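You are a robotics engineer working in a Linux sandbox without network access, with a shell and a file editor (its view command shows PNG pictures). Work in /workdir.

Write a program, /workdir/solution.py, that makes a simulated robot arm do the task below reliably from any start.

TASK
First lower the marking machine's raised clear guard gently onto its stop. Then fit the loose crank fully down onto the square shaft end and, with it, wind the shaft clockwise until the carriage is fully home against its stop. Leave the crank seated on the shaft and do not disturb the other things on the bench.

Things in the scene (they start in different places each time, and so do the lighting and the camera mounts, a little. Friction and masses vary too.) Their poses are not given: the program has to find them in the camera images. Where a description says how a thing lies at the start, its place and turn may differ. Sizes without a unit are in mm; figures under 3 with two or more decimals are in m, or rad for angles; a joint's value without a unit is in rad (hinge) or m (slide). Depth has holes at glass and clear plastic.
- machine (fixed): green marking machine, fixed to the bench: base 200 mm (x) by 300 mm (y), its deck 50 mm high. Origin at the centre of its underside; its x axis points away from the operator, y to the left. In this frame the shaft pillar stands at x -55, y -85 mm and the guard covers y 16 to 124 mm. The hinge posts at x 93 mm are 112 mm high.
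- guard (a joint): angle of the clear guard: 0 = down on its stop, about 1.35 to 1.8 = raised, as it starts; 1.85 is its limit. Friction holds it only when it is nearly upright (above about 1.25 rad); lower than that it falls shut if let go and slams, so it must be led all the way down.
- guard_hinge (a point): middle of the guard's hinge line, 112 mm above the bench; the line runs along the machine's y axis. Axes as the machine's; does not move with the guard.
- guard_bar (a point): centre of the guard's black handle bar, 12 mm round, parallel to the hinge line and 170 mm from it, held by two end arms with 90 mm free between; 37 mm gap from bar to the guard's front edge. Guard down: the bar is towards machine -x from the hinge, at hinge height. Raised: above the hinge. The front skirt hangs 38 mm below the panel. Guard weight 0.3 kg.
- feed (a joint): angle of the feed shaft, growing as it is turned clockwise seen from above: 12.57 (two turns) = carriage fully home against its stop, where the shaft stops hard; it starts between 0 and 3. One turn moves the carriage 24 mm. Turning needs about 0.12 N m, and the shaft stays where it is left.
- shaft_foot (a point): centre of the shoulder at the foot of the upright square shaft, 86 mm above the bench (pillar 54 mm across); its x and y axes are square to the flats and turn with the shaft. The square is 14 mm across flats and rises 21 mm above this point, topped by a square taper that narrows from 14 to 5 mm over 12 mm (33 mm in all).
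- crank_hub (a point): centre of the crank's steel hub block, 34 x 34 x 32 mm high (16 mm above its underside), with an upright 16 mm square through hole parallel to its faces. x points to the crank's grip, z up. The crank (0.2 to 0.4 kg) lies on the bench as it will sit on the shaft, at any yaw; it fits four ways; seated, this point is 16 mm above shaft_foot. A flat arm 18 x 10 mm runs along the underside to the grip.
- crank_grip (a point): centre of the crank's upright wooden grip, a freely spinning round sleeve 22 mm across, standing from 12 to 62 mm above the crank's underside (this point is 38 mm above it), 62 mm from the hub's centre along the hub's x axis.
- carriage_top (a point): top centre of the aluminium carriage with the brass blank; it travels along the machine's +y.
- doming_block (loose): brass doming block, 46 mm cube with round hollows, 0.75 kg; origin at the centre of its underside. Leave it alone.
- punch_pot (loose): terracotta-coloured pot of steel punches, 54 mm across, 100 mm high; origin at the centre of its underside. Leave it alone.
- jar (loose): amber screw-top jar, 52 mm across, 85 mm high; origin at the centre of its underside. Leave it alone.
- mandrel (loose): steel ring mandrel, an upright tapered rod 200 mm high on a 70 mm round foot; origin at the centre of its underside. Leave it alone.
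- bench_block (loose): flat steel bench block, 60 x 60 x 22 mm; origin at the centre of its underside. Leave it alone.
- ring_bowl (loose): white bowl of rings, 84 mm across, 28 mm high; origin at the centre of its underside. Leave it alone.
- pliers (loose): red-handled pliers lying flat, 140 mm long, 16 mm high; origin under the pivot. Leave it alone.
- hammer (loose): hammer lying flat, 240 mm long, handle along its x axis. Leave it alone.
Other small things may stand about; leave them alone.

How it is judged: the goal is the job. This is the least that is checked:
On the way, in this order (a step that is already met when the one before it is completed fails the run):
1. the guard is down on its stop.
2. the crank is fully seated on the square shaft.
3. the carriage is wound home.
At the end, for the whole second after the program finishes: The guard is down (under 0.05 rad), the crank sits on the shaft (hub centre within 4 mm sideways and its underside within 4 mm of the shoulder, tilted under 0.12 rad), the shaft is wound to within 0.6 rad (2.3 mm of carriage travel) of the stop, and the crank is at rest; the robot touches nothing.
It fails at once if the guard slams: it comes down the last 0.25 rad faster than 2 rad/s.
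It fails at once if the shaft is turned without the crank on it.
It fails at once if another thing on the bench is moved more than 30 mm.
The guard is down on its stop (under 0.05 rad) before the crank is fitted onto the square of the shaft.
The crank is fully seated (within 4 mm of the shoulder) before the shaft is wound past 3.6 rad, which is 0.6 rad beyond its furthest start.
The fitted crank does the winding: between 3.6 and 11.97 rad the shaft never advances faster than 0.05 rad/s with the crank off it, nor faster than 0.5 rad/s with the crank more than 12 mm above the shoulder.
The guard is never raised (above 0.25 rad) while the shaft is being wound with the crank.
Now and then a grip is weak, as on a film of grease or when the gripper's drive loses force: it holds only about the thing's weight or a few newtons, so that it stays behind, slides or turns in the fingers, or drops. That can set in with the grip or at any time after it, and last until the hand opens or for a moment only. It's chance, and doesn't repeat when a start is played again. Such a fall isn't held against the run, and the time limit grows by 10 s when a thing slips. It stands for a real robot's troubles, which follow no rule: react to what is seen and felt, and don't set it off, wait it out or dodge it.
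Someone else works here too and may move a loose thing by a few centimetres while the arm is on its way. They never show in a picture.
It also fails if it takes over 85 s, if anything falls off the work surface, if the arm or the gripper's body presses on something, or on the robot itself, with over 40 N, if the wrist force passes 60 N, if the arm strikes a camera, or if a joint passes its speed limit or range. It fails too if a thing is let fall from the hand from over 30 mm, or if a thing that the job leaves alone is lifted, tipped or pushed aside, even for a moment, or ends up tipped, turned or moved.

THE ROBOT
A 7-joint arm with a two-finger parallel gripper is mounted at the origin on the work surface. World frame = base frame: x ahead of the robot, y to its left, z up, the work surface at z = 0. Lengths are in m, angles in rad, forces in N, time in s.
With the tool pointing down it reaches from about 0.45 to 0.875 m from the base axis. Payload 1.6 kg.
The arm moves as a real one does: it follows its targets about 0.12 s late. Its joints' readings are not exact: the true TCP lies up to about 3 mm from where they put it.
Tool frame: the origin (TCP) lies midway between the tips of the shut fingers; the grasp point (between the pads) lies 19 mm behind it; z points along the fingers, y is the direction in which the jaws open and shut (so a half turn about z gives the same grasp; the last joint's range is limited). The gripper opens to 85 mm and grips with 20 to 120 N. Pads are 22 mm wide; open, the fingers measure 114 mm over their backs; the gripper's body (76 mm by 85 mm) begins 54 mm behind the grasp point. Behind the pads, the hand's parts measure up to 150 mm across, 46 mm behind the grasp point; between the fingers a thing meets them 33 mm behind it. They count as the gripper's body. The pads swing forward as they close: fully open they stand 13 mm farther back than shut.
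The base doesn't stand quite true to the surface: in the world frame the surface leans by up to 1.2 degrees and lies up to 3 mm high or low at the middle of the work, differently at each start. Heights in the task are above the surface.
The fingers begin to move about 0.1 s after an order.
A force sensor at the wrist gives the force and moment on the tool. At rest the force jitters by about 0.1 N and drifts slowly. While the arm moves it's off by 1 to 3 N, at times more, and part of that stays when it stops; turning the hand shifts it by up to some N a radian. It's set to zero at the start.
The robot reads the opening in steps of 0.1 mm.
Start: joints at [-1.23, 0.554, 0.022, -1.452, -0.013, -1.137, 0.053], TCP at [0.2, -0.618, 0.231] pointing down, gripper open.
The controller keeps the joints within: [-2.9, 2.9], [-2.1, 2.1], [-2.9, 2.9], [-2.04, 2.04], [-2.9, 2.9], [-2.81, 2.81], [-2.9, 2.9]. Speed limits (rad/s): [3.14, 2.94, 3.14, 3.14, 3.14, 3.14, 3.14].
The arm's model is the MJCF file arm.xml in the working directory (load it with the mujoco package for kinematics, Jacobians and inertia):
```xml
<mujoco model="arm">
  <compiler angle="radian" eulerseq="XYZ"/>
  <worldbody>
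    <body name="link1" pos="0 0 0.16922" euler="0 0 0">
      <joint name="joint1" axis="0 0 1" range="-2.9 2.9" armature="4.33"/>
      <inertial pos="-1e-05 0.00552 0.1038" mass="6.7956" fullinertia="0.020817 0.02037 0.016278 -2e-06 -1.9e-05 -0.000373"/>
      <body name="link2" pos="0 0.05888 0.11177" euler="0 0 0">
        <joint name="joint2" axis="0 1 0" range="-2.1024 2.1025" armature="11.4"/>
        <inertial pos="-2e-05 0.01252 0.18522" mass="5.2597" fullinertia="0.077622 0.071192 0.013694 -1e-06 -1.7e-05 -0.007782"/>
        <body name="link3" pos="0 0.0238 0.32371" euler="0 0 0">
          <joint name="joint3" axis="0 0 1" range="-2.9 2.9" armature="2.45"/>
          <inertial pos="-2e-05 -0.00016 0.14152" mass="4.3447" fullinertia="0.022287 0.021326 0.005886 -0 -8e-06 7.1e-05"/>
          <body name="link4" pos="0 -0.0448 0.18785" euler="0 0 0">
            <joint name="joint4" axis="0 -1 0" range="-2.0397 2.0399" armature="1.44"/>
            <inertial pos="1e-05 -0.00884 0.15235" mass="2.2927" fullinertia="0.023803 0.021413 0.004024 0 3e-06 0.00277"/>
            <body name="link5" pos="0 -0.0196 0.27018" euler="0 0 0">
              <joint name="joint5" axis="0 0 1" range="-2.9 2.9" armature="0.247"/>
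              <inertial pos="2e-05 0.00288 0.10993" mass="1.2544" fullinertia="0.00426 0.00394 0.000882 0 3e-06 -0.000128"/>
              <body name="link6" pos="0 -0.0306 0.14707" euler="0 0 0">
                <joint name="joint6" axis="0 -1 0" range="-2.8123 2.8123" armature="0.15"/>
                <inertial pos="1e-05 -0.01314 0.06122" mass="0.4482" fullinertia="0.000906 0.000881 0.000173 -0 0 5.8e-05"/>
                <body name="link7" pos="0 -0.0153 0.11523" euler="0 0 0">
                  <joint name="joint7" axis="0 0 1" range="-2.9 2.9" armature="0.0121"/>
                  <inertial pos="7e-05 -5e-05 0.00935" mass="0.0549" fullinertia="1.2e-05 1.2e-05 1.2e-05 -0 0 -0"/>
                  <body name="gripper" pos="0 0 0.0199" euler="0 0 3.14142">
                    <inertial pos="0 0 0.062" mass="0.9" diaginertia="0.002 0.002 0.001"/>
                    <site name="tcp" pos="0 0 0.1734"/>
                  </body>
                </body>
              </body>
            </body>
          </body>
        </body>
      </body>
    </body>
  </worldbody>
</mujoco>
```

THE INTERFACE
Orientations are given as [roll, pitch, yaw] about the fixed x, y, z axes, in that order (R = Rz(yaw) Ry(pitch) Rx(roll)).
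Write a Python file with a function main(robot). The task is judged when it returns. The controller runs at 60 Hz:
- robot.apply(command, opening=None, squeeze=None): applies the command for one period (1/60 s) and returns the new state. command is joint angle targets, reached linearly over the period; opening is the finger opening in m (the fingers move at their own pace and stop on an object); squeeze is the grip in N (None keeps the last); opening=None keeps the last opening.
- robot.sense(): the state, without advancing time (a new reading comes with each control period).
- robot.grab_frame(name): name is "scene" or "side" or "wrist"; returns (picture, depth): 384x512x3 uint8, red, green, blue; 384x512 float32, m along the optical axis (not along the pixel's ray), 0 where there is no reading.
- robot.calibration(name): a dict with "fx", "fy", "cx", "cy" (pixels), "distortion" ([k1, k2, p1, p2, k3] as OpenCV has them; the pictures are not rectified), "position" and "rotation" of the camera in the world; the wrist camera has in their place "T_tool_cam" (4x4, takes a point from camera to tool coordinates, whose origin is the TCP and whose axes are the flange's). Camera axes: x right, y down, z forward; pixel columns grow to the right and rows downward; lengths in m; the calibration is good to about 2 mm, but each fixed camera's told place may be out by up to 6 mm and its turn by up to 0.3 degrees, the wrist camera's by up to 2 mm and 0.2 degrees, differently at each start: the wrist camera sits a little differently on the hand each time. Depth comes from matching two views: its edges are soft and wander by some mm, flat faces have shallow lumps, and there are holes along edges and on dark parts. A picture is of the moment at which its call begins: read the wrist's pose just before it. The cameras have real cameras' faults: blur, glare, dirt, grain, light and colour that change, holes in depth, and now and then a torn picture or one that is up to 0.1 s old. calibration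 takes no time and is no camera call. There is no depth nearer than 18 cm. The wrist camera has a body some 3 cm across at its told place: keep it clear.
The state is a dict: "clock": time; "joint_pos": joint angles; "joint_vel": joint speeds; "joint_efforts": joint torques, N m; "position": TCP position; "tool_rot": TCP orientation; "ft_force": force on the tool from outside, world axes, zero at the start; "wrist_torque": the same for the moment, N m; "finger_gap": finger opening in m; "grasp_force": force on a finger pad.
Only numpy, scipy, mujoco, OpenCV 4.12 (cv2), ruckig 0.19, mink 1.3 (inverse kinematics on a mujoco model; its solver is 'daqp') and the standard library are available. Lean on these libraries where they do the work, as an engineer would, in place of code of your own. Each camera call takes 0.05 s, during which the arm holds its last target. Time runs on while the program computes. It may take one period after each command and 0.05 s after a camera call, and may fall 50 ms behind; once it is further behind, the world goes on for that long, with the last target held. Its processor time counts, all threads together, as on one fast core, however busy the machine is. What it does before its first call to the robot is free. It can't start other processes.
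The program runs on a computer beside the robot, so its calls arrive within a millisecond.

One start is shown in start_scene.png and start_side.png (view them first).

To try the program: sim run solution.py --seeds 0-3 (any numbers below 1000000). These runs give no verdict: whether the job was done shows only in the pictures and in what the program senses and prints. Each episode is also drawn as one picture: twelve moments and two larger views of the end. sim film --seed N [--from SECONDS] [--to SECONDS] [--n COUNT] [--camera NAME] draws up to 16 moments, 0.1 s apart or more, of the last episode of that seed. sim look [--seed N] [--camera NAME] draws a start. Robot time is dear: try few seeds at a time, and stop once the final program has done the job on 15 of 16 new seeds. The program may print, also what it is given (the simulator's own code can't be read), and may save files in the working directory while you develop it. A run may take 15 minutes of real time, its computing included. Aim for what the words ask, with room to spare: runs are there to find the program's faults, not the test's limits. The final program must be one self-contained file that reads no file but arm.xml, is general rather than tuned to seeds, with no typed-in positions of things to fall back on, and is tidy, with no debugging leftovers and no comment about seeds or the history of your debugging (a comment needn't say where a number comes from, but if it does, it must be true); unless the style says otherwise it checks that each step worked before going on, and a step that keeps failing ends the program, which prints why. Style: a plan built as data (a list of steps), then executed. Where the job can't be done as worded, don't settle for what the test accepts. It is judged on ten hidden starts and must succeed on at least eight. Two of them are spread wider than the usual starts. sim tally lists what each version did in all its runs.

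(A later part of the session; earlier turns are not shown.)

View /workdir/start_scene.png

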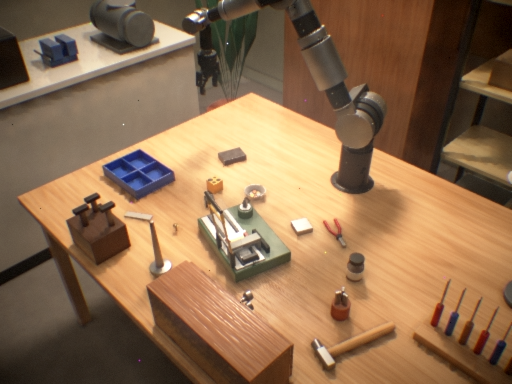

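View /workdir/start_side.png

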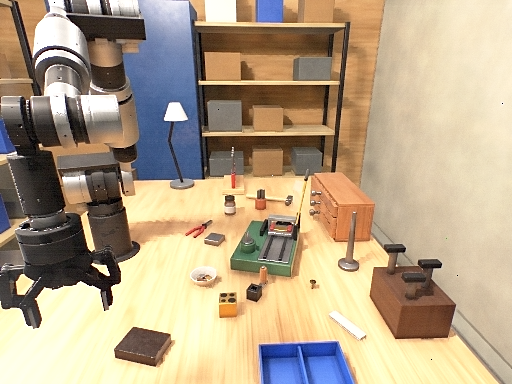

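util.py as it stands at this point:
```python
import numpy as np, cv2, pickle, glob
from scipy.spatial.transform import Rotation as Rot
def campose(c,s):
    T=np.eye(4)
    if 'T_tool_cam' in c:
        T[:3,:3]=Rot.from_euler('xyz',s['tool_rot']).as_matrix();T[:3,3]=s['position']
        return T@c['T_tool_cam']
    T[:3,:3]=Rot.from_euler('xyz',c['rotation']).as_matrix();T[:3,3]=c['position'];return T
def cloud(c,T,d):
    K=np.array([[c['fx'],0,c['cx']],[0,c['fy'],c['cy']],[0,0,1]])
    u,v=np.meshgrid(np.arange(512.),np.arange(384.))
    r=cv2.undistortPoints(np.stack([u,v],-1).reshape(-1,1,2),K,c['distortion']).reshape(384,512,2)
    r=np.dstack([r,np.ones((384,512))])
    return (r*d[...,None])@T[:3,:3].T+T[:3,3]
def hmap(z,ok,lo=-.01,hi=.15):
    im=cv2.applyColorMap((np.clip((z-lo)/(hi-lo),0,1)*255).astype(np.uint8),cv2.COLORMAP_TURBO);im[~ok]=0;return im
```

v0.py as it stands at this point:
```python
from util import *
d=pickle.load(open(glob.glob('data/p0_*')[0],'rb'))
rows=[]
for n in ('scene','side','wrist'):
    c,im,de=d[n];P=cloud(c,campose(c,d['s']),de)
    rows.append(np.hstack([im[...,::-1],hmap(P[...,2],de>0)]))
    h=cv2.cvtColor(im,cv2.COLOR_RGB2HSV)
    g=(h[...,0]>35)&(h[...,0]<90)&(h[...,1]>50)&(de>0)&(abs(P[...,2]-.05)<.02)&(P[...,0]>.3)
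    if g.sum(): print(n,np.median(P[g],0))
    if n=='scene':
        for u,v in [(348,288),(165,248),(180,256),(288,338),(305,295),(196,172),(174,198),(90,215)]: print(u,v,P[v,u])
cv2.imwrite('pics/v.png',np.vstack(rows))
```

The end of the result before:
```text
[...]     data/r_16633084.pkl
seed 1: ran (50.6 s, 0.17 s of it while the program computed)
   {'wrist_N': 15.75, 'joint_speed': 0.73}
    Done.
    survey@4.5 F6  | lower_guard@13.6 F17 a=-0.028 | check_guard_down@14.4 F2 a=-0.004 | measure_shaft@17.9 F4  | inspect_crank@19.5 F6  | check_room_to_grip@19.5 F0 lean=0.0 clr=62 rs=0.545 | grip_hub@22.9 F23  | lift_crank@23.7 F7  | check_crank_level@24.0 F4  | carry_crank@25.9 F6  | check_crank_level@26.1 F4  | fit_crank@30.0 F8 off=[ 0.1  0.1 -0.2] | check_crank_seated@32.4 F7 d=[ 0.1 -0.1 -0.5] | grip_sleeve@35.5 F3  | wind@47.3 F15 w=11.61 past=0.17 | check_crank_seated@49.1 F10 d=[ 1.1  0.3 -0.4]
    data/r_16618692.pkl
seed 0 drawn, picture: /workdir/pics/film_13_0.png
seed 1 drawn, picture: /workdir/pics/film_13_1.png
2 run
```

View /workdir/pics/film_13_0.png

```bash
cd /workdir; cat > lg.py <<'E'
import sys,pickle,numpy as np
np.set_printoptions(precision=1,suppress=True,linewidth=200)
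shots,log,I=pickle.load(open('data/r_%s.pkl'%sys.argv[1],'rb'))
a,b,n=map(float,sys.argv[2:5])
for t,g,z,s,w in [l for l in log if a<=l[3]['clock']<=b][::int(n)]:
    print(t[:10],'%.2f'%s['clock'],g*1e3,((s['position']-shots[-1][5])@shots[-1][4]-g)*1e3,'F',s['ft_force']-z,'T',s['wrist_torque']*100,'gap %.1f gf %.0f w %.2f'%(s['finger_gap']*1e3,s['grasp_force'],w))
E
cat > sh.py <<'E'
import sys
from util import *
shots,log,I=pickle.load(open('data/r_%s.pkl'%sys.argv[1],'rb'))
a,b=map(float,sys.argv[2:4]);r=[]
for t,s,im,de,R,o,m,lean in shots:
    if a<=s['clock']<=b:
        P=((I['rays']*de[...,None])@I['Rm'].T+m)@Rot.from_euler('xyz',s['tool_rot']).as_matrix().T+s['position'];P=(P-o)@R
        x=np.vstack([im[...,::-1],hmap(P[...,2],de>0)]).copy();cv2.putText(x,'%s %.1f'%(t,s['clock']),(5,20),0,.6,(255,255,255),2);r.append(x)
cv2.imwrite('pics/v.png',np.hstack(r[:4]))
E
python3 sh.py 16633084 29 60; for r in "11.8 13.4 6" "22.8 24.2 4" "29 30.7 5" "33 37.2 8" "42 50.5 20" "50.5 52.3 4"; do python3 lg.py 16633084 $r; echo; done
```

View /workdir/pics/v.png

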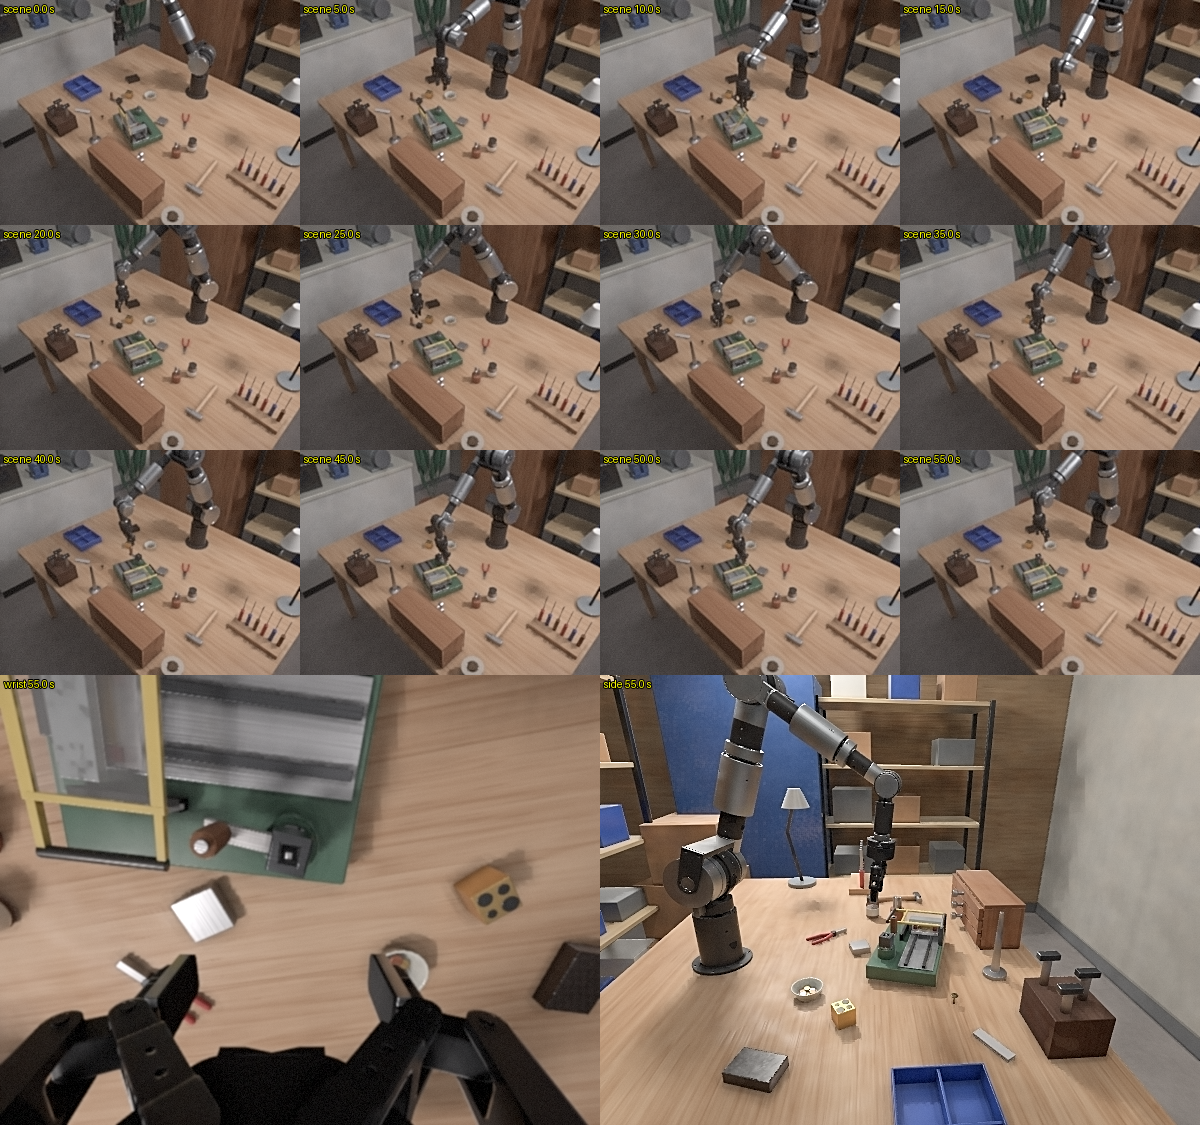

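```text
lower_guar 11.80 [524.1  66.6 105.7] [0.5 0.1 2.5] F [ 2.2 -3.1  1.5] T [-66.3 -79.2  -4.5] gap 10.8 gf 33 w 0.00
lower_guar 11.90 [524.1  66.6 104.3] [0.4 0.1 2. ] F [ 2.6 -2.9  1.3] T [-58.9 -83.8  -4.1] gap 10.8 gf 33 w 0.00
lower_guar 12.00 [524.1  66.6 103.2] [0.4 0.1 1.5] F [ 2.6 -2.4  1.2] T [-50.5 -85.   -4.9] gap 10.8 gf 33 w 0.00
lower_guar 12.10 [524.   66.6 102.2] [0.3 0.1 1.4] F [ 2.5 -1.8  1.2] T [-42.4 -86.7  -5.8] gap 10.8 gf 33 w 0.00
lower_guar 12.20 [524.   66.6 101.1] [0.3 0.1 1.3] F [ 2.8 -1.8  1.6] T [-40.8 -88.5  -4.2] gap 10.8 gf 33 w 0.00
lower_guar 12.30 [524.   66.6 100.1] [0.3 0.1 1.3] F [ 2.7 -1.5  1.1] T [-42.2 -91.7  -5. ] gap 10.8 gf 33 w 0.00
lower_guar 12.40 [524.   66.6  99.1] [0.3 0.1 1.3] F [ 2.7 -1.3  1.2] T [-39.2 -94.2  -6.3] gap 10.8 gf 33 w 0.00
lower_guar 12.50 [524.   66.6  98.1] [0.3 0.1 1.3] F [ 3.1 -0.7  1.6] T [-29.6 -96.5  -5.7] gap 10.8 gf 33 w 0.00
lower_guar 12.60 [524.   66.6  97.1] [0.2 0.1 1.2] F [ 3.7 -1.4  1.7] T [ -41.8 -101.9   -6.7] gap 10.8 gf 33 w 0.00
lower_guar 12.70 [524.   66.6  96. ] [0.2 0.1 1.2] F [ 3.5 -1.4  1.4] T [ -32.8 -102.5   -6.7] gap 10.8 gf 33 w 0.00
lower_guar 12.80 [524.2  66.7  97.1] [-0.  -0.  -0.6] F [ 1.3 -0.1 15. ] T [-12.7 -62.1  -7.5] gap 10.8 gf 34 w 0.00
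lower_guar 12.90 [524.2  66.7  97.1] [-0.2  0.  -0.8] F [ 2.6 -0.1  1. ] T [ -4.  -35.9  -0.1] gap 12.2 gf 1 w 0.00
lower_guar 13.00 [524.2  66.7  97.1] [-1.7  0.3 -1.1] F [ 0.3 -0.1 -0. ] T [-1.5 -3.3  0.5] gap 26.7 gf 0 w 0.00
lower_guar 13.10 [524.2  66.7  97.1] [-1.7  0.4 -1.1] F [ 0.3 -0.  -0.1] T [-1.8 -3.9  0.5] gap 30.0 gf 0 w 0.00
lower_guar 13.20 [524.2  66.7  97.1] [-1.7  0.4 -1.1] F [ 0.4 -0.   0.2] T [-1.6 -3.5 -0.2] gap 30.0 gf 0 w 0.00
lower_guar 13.30 [524.2  66.7  99.1] [-1.7  0.4 -3.1] F [ 0.2 -0.2 -0.3] T [-2.6 -1.6  0. ] gap 30.0 gf 0 w 0.00
lower_guar 13.40 [524.2  66.7 112.2] [ -1.4   0.5 -14.4] F [ 0.4 -0.  -1. ] T [-1.8 -3.3  0.5] gap 30.0 gf 0 w 0.00

grip_hub 22.80 [ 482.6 -313.     6.4] [0.1 0.1 2.6] F [ 0.1  0.2 -0.3] T [-0.  -0.2  0.5] gap 48.0 gf 0 w 0.00
grip_hub 22.87 [ 482.6 -313.     6. ] [-0.1  0.1  1.2] F [ 0.7  0.7 -0.2] T [-0.2  0.5  0.3] gap 48.0 gf 0 w 0.00
grip_hub 22.93 [ 482.6 -313.     5.9] [-0.3  0.1  0.1] F [-0.2  0.5 -0. ] T [-0.2  0.2  0.5] gap 48.0 gf 0 w 0.00
grip_hub 23.00 [ 482.6 -313.     5.9] [-0.2  0.  -0.2] F [ 0.  -0.   0.1] T [-1.1  0.1 -0.4] gap 48.0 gf 0 w 0.00
grip_hub 23.07 [ 482.6 -313.     5.9] [-0.2 -0.  -0.1] F [-0.2 -0.1  0.2] T [-1.  -0.   0.1] gap 48.0 gf 0 w 0.00
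grip_hub 23.13 [ 482.6 -313.     5.9] [-0.1 -0.  -0.1] F [ 0.2 -0.1  0.1] T [-0.7 -0.7 -0.2] gap 39.6 gf 0 w 0.00
grip_hub 23.20 [ 482.6 -313.     5.9] [-0.  -0.2  0.2] F [-0.   0.6 23.3] T [4.5 0.4 0.3] gap 32.5 gf 101 w 0.00
grip_hub 23.27 [ 482.6 -313.     5.9] [-0.  -0.2  0.2] F [-0.3  0.4  6.3] T [ 8.5 18.  -0.8] gap 32.5 gf 99 w 0.00
grip_hub 23.33 [ 482.6 -313.     5.9] [-0.  -0.2  0.2] F [-0.4  0.6  6.2] T [ 9.4 15.8  0.1] gap 32.5 gf 99 w 0.00
lift_crank 23.40 [ 482.6 -313.     5.9] [-0.  -0.3  0.2] F [-0.3  0.   5.2] T [-3.6 14.6 -2.4] gap 32.5 gf 99 w 0.00
lift_crank 23.47 [ 482.6 -313.     6.6] [-0.1 -0.2 -0.6] F [ 0.1 -0.2 -1.6] T [-1.2 -1.7  0.2] gap 33.8 gf 19 w 0.00
lift_crank 23.53 [ 482.6 -313.    10. ] [-0.2 -0.1 -4. ] F [ 0.1  0.2 -0.6] T [-1.4 -0.8 -0.1] gap 33.9 gf 7 w 0.00
lift_crank 23.60 [ 482.6 -313.    17.1] [ -0.4   0.  -10.4] F [ 1.2  0.1 -1.1] T [ -1.1 -10.    0.8] gap 33.9 gf 7 w 0.00
lift_crank 23.67 [ 482.6 -313.    26.6] [ -1.4   0.8 -16.3] F [-0.9  0.4 -1.8] T [  1.1 -11.5   0.8] gap 33.9 gf 6 w 0.00
lift_crank 23.73 [ 482.6 -313.    36.6] [ -1.9   1.2 -18.9] F [-0.2 -0.1 -0.8] T [-0.7  0.5 -0.1] gap 33.9 gf 5 w 0.00
lift_crank 23.80 [ 482.6 -313.    46.6] [ -1.3   1.1 -18.6] F [ 0.5  0.7 -0.9] T [-2.  12.7 -0.3] gap 33.9 gf 3 w 0.00
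lift_crank 23.87 [ 482.6 -313.    56.6] [ -0.2   0.8 -17.3] F [0.1 0.2 0.1] T [-1.4 -0.6  0.4] gap 28.9 gf 0 w 0.00
lift_crank 23.93 [ 482.6 -313.    65.9] [  0.6   0.4 -15.7] F [ 1.1 -0.6 -0.4] T [ 1.2 -0.7  0.1] gap 18.2 gf 0 w 0.00
lift_crank 24.00 [ 482.6 -313.    72.5] [  0.8   0.3 -12.3] F [-0.4 -0.3  0.3] T [-0.3 -0.4  0.1] gap 7.5 gf 0 w 0.00
lift_crank 24.07 [ 482.6 -313.    75.4] [ 1.   0.2 -6.7] F [-0.8  0.8 -0.4] T [-0.8  0.4 -0.5] gap 0.1 gf 0 w 0.00
lift_crank 24.13 [ 482.6 -313.    75.9] [ 1.2  0.1 -1.5] F [0.2 0.2 0.9] T [-0.   0.6 -0. ] gap 0.0 gf 0 w 0.00
back_off 24.20 [ 482.6 -313.    75.9] [1.1 0.2 0.7] F [ 0.3 -0.   0.6] T [ 0.1 -0.5  0.1] gap 0.0 gf 0 w 0.00

grip_hub 29.00 [ 482.7 -312.8    6.9] [0.1 0.1 3.2] F [ 0.6 -0.1  0.7] T [-0.8 -0.1  0. ] gap 48.0 gf 0 w 0.00
grip_hub 29.08 [ 482.7 -312.8    6. ] [-0.   0.1  1.5] F [0.  0.1 0.3] T [-0.6  0.7  0.1] gap 48.0 gf 0 w 0.00
grip_hub 29.17 [ 482.7 -312.8    6. ] [-0.1  0.2  0.1] F [ 0.3 -0.4 -0. ] T [-1.5  1.2 -0.2] gap 48.0 gf 0 w 0.00
grip_hub 29.25 [ 482.7 -312.8    6. ] [-0.1  0.2 -0.2] F [-0.3  0.   0.2] T [-0.8  0.6 -0.9] gap 48.0 gf 0 w 0.00
grip_hub 29.33 [ 482.7 -312.8    6. ] [-0.   0.1 -0.2] F [-0.1 -0.2  0.2] T [-0.7  0.7 -0.1] gap 44.5 gf 0 w 0.00
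grip_hub 29.42 [ 482.7 -312.8    6. ] [0.  0.  0.1] F [-6.2  6.3 20.6] T [101.3 108.7  -2.3] gap 32.9 gf 73 w 0.00
grip_hub 29.50 [ 482.7 -312.8    6. ] [ 0.1 -0.1  0.2] F [-0.2  0.7  6.4] T [13.5 14.8 -1.3] gap 32.5 gf 100 w 0.00
grip_hub 29.58 [ 482.7 -312.8    6. ] [ 0.1 -0.1  0.2] F [-0.2  0.6  6.1] T [12.4 14.1 -1.6] gap 32.5 gf 100 w 0.00
lift_crank 29.67 [ 482.7 -312.8    6.1] [ 0.1 -0.1  0. ] F [-0.2  0.5  6. ] T [13.3 13.1 -1.1] gap 32.5 gf 100 w 0.00
lift_crank 29.75 [ 482.7 -312.8    8.8] [ 0.1 -0.1 -2.7] F [-0.   0.6  6. ] T [13.4 13.4 -1.5] gap 32.5 gf 100 w 0.00
lift_crank 29.83 [ 482.7 -312.8   17.1] [ -0.2   0.1 -10.3] F [ 0.4  0.1 -3.5] T [-0.2 -2.1 -0.1] gap 32.5 gf 101 w 0.00
lift_crank 29.92 [ 482.7 -312.8   29.1] [ -1.6   1.1 -17.5] F [ 0.3  0.7 -4.3] T [2.  0.7 0.1] gap 32.5 gf 101 w 0.00
lift_crank 30.00 [ 482.7 -312.8   41.6] [ -2.    1.6 -19.4] F [-0.4  0.4 -4.5] T [ 2.9  4.1 -0.2] gap 32.5 gf 101 w 0.00
lift_crank 30.08 [ 482.7 -312.8   54.1] [ -0.5   1.1 -17.9] F [ 0.2 -0.  -2.5] T [ 1.1 -0.4  0.7] gap 32.5 gf 101 w 0.00
lift_crank 30.17 [ 482.7 -312.8   65.9] [  0.5   0.6 -15.9] F [ 0.4 -0.5 -1.8] T [0.9 0.5 0. ] gap 32.5 gf 101 w 0.00
lift_crank 30.25 [ 482.7 -312.8   73.6] [  0.8   0.5 -11.2] F [-0.1  0.4 -2.9] T [1.8 1.6 0.4] gap 32.5 gf 101 w 0.00
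lift_crank 30.33 [ 482.7 -312.8   75.9] [ 1.1  0.4 -3.9] F [-0.1 -0.1 -1.6] T [1.3 0.8 0.1] gap 32.5 gf 101 w 0.00
check_cran 30.42 [ 482.7 -312.8   76. ] [1.2 0.3 0.4] F [ 0.5 -0.2 -2. ] T [ 1.1 -0.8 -0.3] gap 32.5 gf 101 w 0.00
check_cran 30.50 [ 482.7 -312.8   76. ] [0.6 0.3 0.7] F [ 0.1  0.1 -2.5] T [ 1.9  1.5 -0.2] gap 32.5 gf 101 w 0.00
check_cran 30.58 [ 482.7 -312.8   76. ] [0.2 0.2 0.4] F [ 0.1 -0.3 -2.9] T [1.6 0.4 0.6] gap 32.5 gf 101 w 0.00
check_cran 30.67 [ 482.7 -312.8   76. ] [-0.1  0.1  0. ] F [-0.  -0.1 -2.6] T [1.5 0.3 0.6] gap 32.5 gf 101 w 0.00

fit_crank 33.00 [501.9 -90.1 171.3] [ 0.6 -0.5 10.8] F [-0.5 -0.1  1.1] T [ 1.7 -1.7  1.2] gap 32.5 gf 101 w 0.00
fit_crank 33.13 [501.9 -90.1 157.9] [ 0.3 -0.4 12.4] F [ 0.7  0.4 -0.5] T [ 2.3 -0.5 -0.4] gap 32.5 gf 101 w 0.00
fit_crank 33.27 [501.9 -90.1 144.6] [-0.2 -0.1 11.2] F [1.4 0.7 0.5] T [ 2.1 -0.   0.7] gap 32.5 gf 101 w 0.00
fit_crank 33.40 [501.9 -90.1 132.4] [-0.1 -0.   9.9] F [-0.4  0.4  0.3] T [ 1.8 -0.7  0.2] gap 32.5 gf 101 w 0.00
fit_crank 33.53 [501.9 -90.1 128.1] [-0.4 -0.   3.1] F [-0.4 -0.2 -0.1] T [ 1.9 -0.1  0.4] gap 32.5 gf 101 w 0.00
fit_crank 33.67 [501.9 -90.1 126.7] [-0.3 -0.   0.9] F [ 0.1 -0.   0.2] T [ 1.8 -0.4 -0.1] gap 32.5 gf 101 w 0.00
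fit_crank 33.80 [501.9 -90.1 124.6] [ 0.4 -0.1  2.4] F [0.5 0.  0.4] T [ 1.1 -0.9 -0.6] gap 32.5 gf 101 w 0.00
fit_crank 33.93 [501.9 -90.1 122.5] [ 0.2 -0.   2.3] F [-0.  -0.1  0.3] T [ 0.3 -0.3 -0.1] gap 32.5 gf 101 w 0.00
fit_crank 34.07 [501.9 -90.1 120.4] [ 0.1 -0.   1.9] F [-0.1  0.  -0.2] T [ 1.9 -0.4 -0.1] gap 32.5 gf 101 w 0.00
fit_crank 34.20 [501.9 -90.1 118.3] [ 0.  -0.   1.8] F [ 0.   0.1 -0.1] T [ 1.8 -0.1 -0. ] gap 32.5 gf 101 w 0.00
fit_crank 34.33 [501.9 -90.1 116.2] [ 0.  -0.   1.8] F [ 0.1  0.3 -0.2] T [ 1.2 -0.6 -0.3] gap 32.5 gf 101 w 0.00
fit_crank 34.47 [501.9 -90.1 114.1] [ 0.  -0.   1.8] F [ 0.2  0.1 -0.1] T [ 0.9 -1.   0.8] gap 32.5 gf 101 w 0.00
fit_crank 34.60 [501.9 -90.1 112. ] [ 0.  -0.   1.8] F [-0.1 -0.1  0.3] T [ 1.9 -1.4 -0.1] gap 32.5 gf 101 w 0.00
fit_crank 34.73 [501.9 -90.1 110. ] [-0.  -0.   1.8] F [0.1 0.1 0.4] T [ 1.6 -1.4  1.1] gap 32.5 gf 101 w 0.00
fit_crank 34.87 [501.9 -90.1 107.9] [ 0.  -0.   1.8] F [-0.1  0.7  0.2] T [ 1.1 -1.1  0.6] gap 32.5 gf 101 w 0.00
fit_crank 35.00 [501.9 -90.1 105.8] [ 0.  -0.   1.8] F [-0.1 -0.  -0.3] T [ 2.3 -1.1  0.6] gap 32.5 gf 101 w 0.00
fit_crank 35.13 [501.9 -90.1 103.6] [ 0.  -0.   1.8] F [ 0.4 -0.2  0.1] T [ 1.9 -1.3  0.3] gap 32.5 gf 101 w 0.00
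fit_crank 35.27 [501.9 -90.1 101.5] [-0.  -0.   1.8] F [-0.2 -0.2  0.2] T [ 1.4 -0.8 -0. ] gap 32.5 gf 101 w 0.00
fit_crank 35.40 [501.9 -90.1  99.5] [-0.  -0.   1.8] F [-0.1  0.1 -0.1] T [ 1.3 -0.2  0.8] gap 32.5 gf 101 w 0.00
fit_crank 35.53 [501.9 -90.1  97.3] [ 0.  -0.   1.8] F [-0.1 -0.3  0.3] T [ 1.  -1.4  0.2] gap 32.5 gf 101 w 0.00
fit_crank 35.67 [501.9 -90.1  95.2] [ 0.  -0.   1.8] F [-0.1  0.1  0.2] T [ 1.3 -0.6  0.9] gap 32.5 gf 101 w 0.00
fit_crank 35.80 [501.9 -90.1  94.3] [-0.1 -0.   0.8] F [ 0.   0.2 -0.1] T [ 1.5 -0.2 -1.1] gap 32.5 gf 101 w 0.00
fit_crank 35.93 [501.9 -90.1  93.5] [-0.  -0.   0.6] F [-0.4  0.2  0.2] T [ 0.9 -0.2 -0. ] gap 32.5 gf 101 w 0.00
fit_crank 36.07 [501.9 -90.1  92.7] [ 0.  -0.   0.7] F [0.1 0.4 0.3] T [ 1.  -1.  -0.6] gap 32.5 gf 101 w 0.00
fit_crank 36.20 [501.9 -90.1  91.9] [ 0.  -0.   0.7] F [-0.2 -0.1  0.3] T [ 1.6 -1.   0.4] gap 32.5 gf 101 w 0.00
fit_crank 36.33 [501.9 -90.1  91.1] [ 0.  -0.   0.7] F [-0.1  0.1  0.2] T [ 0.9 -0.9 -0.2] gap 32.5 gf 101 w 0.00
check_cran 36.47 [501.9 -90.1  91.3] [ 0.  -0.1 -0. ] F [-2.2  0.4 12.2] T [19.7 29.7  1.1] gap 32.5 gf 103 w 0.00
check_cran 36.60 [501.9 -90.1  91.3] [ 0.1 -0.1 -0.1] F [0.6 0.1 3.5] T [-2.4 -5.2 -0. ] gap 38.5 gf 0 w 0.00
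check_cran 36.73 [501.9 -90.1  91.3] [ 0.1 -0.  -0.1] F [-0.3  0.5  2.8] T [-0.5  0.6 -0.2] gap 48.5 gf 0 w 0.00
check_cran 36.87 [501.9 -90.1  91.3] [ 0.1 -0.  -0.1] F [-0.4  0.1  2.8] T [ 0.1 -1.1  0.4] gap 48.5 gf 0 w 0.00
check_cran 37.00 [501.9 -90.1  96.1] [ 0.1 -0.  -4.8] F [0.  0.2 3. ] T [-0.9 -1.7  0.3] gap 48.5 gf 0 w 0.00
check_cran 37.13 [501.9 -90.1 121.3] [ -2.2   0.5 -24.1] F [-0.5 -0.5  1.1] T [-1.3  0.2 -0. ] gap 48.5 gf 0 w 0.00

grip_sleev 42.00 [ 505.4 -148.   118.4] [-0.1 -0.4 -0.1] F [ 0.4 -0.1  0.3] T [-4.8 -8.4  1.8] gap 40.0 gf 0 w -0.02
wind 42.33 [ 505.3 -148.   118.4] [-0.1 -0.4 -0.1] F [ 0.2 -0.7  1.7] T [-6.  -0.7  3. ] gap 20.4 gf 49 w -0.02
wind 42.67 [ 495.4 -148.4  118.4] [ 6.   0.4 -0.3] F [ 2.1 -3.8  4.5] T [-53.4 -15.3  12.3] gap 20.4 gf 49 w 0.14
wind 43.00 [ 470.6 -142.2  118.4] [ 9.4 -3.5 -0.1] F [ 3.3 -0.7  2.5] T [-13.9 -54.3   2.1] gap 20.4 gf 49 w 0.56
wind 43.33 [ 448.8 -123.6  118.4] [ 7.  -8.1 -0. ] F [ 4.9  1.  -0.3] T [  13.1 -101.6   -6.2] gap 20.4 gf 49 w 1.03
wind 43.67 [437.5 -97.2 118.4] [ 2.4 -9.9  0. ] F [ 3.6 -2.5 -0.6] T [-44.3 -62.9   5.7] gap 20.4 gf 49 w 1.49
wind 44.00 [439.  -68.6 118.4] [-2.  -9.9  0.1] F [ 1.8 -3.4 -0.6] T [-66.8 -50.8  10.1] gap 20.4 gf 49 w 1.96
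wind 44.33 [453.6 -43.9 118.4] [-6.5 -8.   0.3] F [ 1.3 -4.6 -3.5] T [-96.2 -56.2  14.7] gap 20.4 gf 49 w 2.43
wind 44.67 [477.7 -28.4 118.4] [-9.9 -4.4  0.1] F [-0.  -4.   0.6] T [-83.7   6.2  14.1] gap 20.4 gf 49 w 2.89
wind 45.00 [506.2 -25.1 118.4] [-10.6   0.3  -0. ] F [-1.7 -0.8  1.9] T [-33.6  45.8   7.5] gap 20.4 gf 49 w 3.36
wind 45.33 [531.  -34.4 118.4] [-8.7  5.3 -0.3] F [-3.7 -3.3  2.8] T [-94.8  91.6  19.7] gap 20.4 gf 49 w 3.79
wind 45.67 [551.2 -54.8 118.4] [-5.9  9.4 -0.2] F [-2.8  1.3  1.3] T [ 8.2 53.5  0.5] gap 20.4 gf 49 w 4.26
wind 46.00 [560.4 -82.  118.4] [-1.3 10.4 -0.1] F [0.  1.9 0.9] T [38.9 12.8 -6.5] gap 20.4 gf 49 w 4.72
wind 46.33 [ 556.3 -110.3  118.4] [ 3.   9.8 -0. ] F [-0.8  2.5 -1.6] T [47.3 12.1 -7.3] gap 20.4 gf 49 w 5.19
wind 46.67 [ 540.  -133.9  118.4] [ 6.8  7.7 -0.3] F [-0.7  4.6  2.5] T [ 78.6  15.  -12.1] gap 20.4 gf 50 w 5.66
wind 47.00 [ 514.6 -147.1  118.4] [ 9.6  3.7 -0.1] F [0.7 5.5 0.5] T [102.2 -13.3 -18.3] gap 20.4 gf 49 w 6.12
wind 47.33 [ 485.9 -147.3  118.4] [11.  -1.3  0. ] F [ 3.7  3.7 -0.4] T [ 68.1 -59.9 -14. ] gap 20.4 gf 49 w 6.59
wind 47.67 [ 461.7 -135.7  118.4] [ 7.8 -5.9  0.1] F [ 6.1  6.  -3.5] T [ 108.9 -129.7  -24.9] gap 20.4 gf 49 w 7.03
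wind 48.00 [ 445.7 -116.   118.4] [  5.5 -10.5   0.1] F [ 2.8 -0.8 -0.9] T [-30.7 -62.9   3.1] gap 20.4 gf 49 w 7.44
wind 48.33 [437.6 -88.5 118.4] [  0.4 -10.6   0.2] F [-0.5 -3.1  0.7] T [-64.4  15.6  13.5] gap 20.4 gf 49 w 7.91
wind 48.67 [442.7 -60.3 118.4] [-3.9 -9.6 -0. ] F [-0.5 -3.2  2. ] T [-60.7   8.4  11. ] gap 20.4 gf 50 w 8.37
wind 49.00 [460.  -37.4 118.4] [-7.  -7.3  0.2] F [ 0.  -3.9 -0.3] T [-57.1  12.1  11.6] gap 20.4 gf 49 w 8.84
wind 49.33 [485.8 -24.8 118.4] [-9.2 -3.8  0. ] F [ 0.1 -4.7 -0.1] T [-123.5   -1.2   22.1] gap 20.4 gf 49 w 9.31
wind 49.67 [510.1 -25.  118.4] [-7.4  0.5 -0.2] F [-2.2 -5.7  1.7] T [-126.8   50.    23.7] gap 20.4 gf 50 w 9.70
wind 50.00 [516.4 -28.3 118.4] [-2.7  2.  -0.2] F [-2.9 -4.3  1.9] T [-100.1   64.4   19.4] gap 20.4 gf 50 w 9.81
wind 50.33 [521.2 -30.1 118.4] [-1.8  2.  -0.1] F [-2.6 -1.   1.3] T [-38.4  51.2   8.4] gap 20.4 gf 50 w 9.89

wind 50.50 [523.6 -31.  118.4] [-1.6  1.9 -0.1] F [-2.2  0.2  1.4] T [-9.9 43.8  2.8] gap 20.4 gf 50 w 9.94
wind 50.57 [524.5 -31.5 118.4] [-1.4  1.9 -0.1] F [-1.6  1.   1.2] T [ 3.4 38.6 -0. ] gap 20.4 gf 50 w 9.95
wind 50.63 [525.5 -31.9 118.4] [-1.3  1.8 -0.1] F [-1.8  1.5  1.2] T [15.3 35.3 -1.5] gap 20.4 gf 50 w 9.97
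wind 50.70 [526.4 -32.3 118.4] [-1.3  1.8 -0. ] F [-1.2  2.2  1.5] T [25.3 28.7 -4.4] gap 20.4 gf 50 w 9.99
wind 50.77 [527.3 -32.8 118.4] [-1.2  1.8 -0. ] F [-0.9  2.5  1.2] T [33.7 24.9 -6.3] gap 20.4 gf 50 w 10.00
wind 50.83 [528.2 -33.3 118.4] [-1.2  1.7 -0. ] F [-1.1  3.1  1.4] T [42.6 19.7 -7.9] gap 20.4 gf 50 w 10.02
wind 50.90 [529.2 -33.8 118.4] [-1.4  1.9 -0. ] F [-2.   4.6  1.4] T [ 78.6  35.1 -13.4] gap 20.4 gf 50 w 10.04
wind 50.97 [530.1 -34.3 118.4] [-1.9  2.1 -0.1] F [-2.8  5.8  2.1] T [ 94.1  57.  -15.6] gap 20.4 gf 50 w 10.05
wind 51.03 [531.  -34.8 118.4] [-2.3  2.4 -0.1] F [-3.6  6.3  3. ] T [105.6  77.3 -17.2] gap 20.4 gf 50 w 10.07
wind 51.10 [531.9 -35.3 118.4] [-2.8  2.6 -0.1] F [-4.7  6.9  3. ] T [119.4  96.3 -19.4] gap 20.4 gf 50 w 10.09
wind 51.17 [532.8 -35.8 118.4] [-3.2  2.9 -0.2] F [-5.6  7.6  3.9] T [133.1 118.  -20.1] gap 20.4 gf 50 w 10.10
wind 51.23 [533.6 -36.4 118.4] [-3.6  3.2 -0.2] F [-6.7  8.6  4.6] T [148.3 138.1 -22.9] gap 20.4 gf 50 w 10.12
wind 51.30 [534.5 -36.9 118.5] [-4.   3.5 -0.2] F [-7.3  9.3  5.5] T [163.2 157.7 -25.2] gap 20.4 gf 50 w 10.14
wind 51.37 [534.5 -36.9 118.5] [-3.6  3.3 -0.2] F [-8.1 10.1  5.6] T [179.7 177.1 -28.3] gap 20.4 gf 50 w 10.14
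wind 51.43 [532.7 -35.4 118.4] [-1.5  1.6 -0.2] F [-8.4 10.3  7. ] T [180.2 187.  -28. ] gap 20.4 gf 50 w 10.14
wind 51.50 [530.4 -33.4 118.3] [ 0.7 -0.3 -0.2] F [-6.8 10.6  8. ] T [184.8 156.5 -30.1] gap 20.4 gf 50 w 10.14
wind 51.57 [529.8 -32.9 118.2] [ 1.  -0.6 -0.3] F [-4.4  6.   9. ] T [ 88.4 122.2 -15.2] gap 20.4 gf 51 w 10.14
check_cran 51.63 [529.8 -32.9 118.2] [ 0.5 -0.3 -0.2] F [-3.   3.9  5.6] T [49.5 80.3 -7.3] gap 20.4 gf 50 w 10.14
check_cran 51.70 [529.8 -32.9 118.2] [ 0.2 -0.1 -0.1] F [-2.9  3.   1.2] T [53.1 22.5 -7.5] gap 21.8 gf 2 w 10.14
check_cran 51.77 [529.8 -32.9 118.2] [ 1.3 -0.7 -0.3] F [ 0.3 -0.1  0.3] T [-4.8 -8.   2.2] gap 31.3 gf 0 w 10.14
check_cran 51.83 [529.8 -32.9 118.2] [ 1.2 -1.  -0.4] F [ 0.2 -0.3  0.2] T [-3.9 -8.1  1.6] gap 36.4 gf 0 w 10.14
check_cran 51.90 [529.8 -32.9 118.2] [ 0.7 -1.1 -0.5] F [ 0.  -0.2 -0.1] T [-5.1 -7.2  1.9] gap 36.4 gf 0 w 10.14
check_cran 51.97 [529.8 -32.9 118.2] [ 0.5 -0.9 -0.5] F [ 0.2 -0.1 -0.2] T [-4.8 -6.7  2.1] gap 36.4 gf 0 w 10.14
check_cran 52.03 [529.8 -32.9 118.3] [ 0.4 -0.7 -0.4] F [ 0.3 -0.1 -0. ] T [-4.9 -7.3  1.5] gap 36.4 gf 0 w 10.14
check_cran 52.10 [529.8 -32.9 120.2] [ 0.3 -0.5 -2.2] F [ 0.4 -0.1 -0.1] T [-4.7 -7.2  1.7] gap 36.4 gf 0 w 10.14
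check_cran 52.17 [529.8 -32.9 127.3] [ 0.3 -0.4 -8.7] F [ 0.8 -0.2 -0.6] T [ -5.6 -10.    1.4] gap 36.4 gf 0 w 10.14
check_cran 52.23 [529.8 -32.9 140.4] [ -1.3  -0.2 -18.8] F [-0.2  0.9 -0.8] T [-4.8 -8.2  1.9] gap 36.4 gf 0 w 10.14
check_cran 52.30 [529.8 -32.9 156.3] [ -1.9   0.1 -26.4] F [ 0.  -0.6 -0.6] T [-4.5 -8.4  1. ] gap 36.4 gf 0 w 10.14
```

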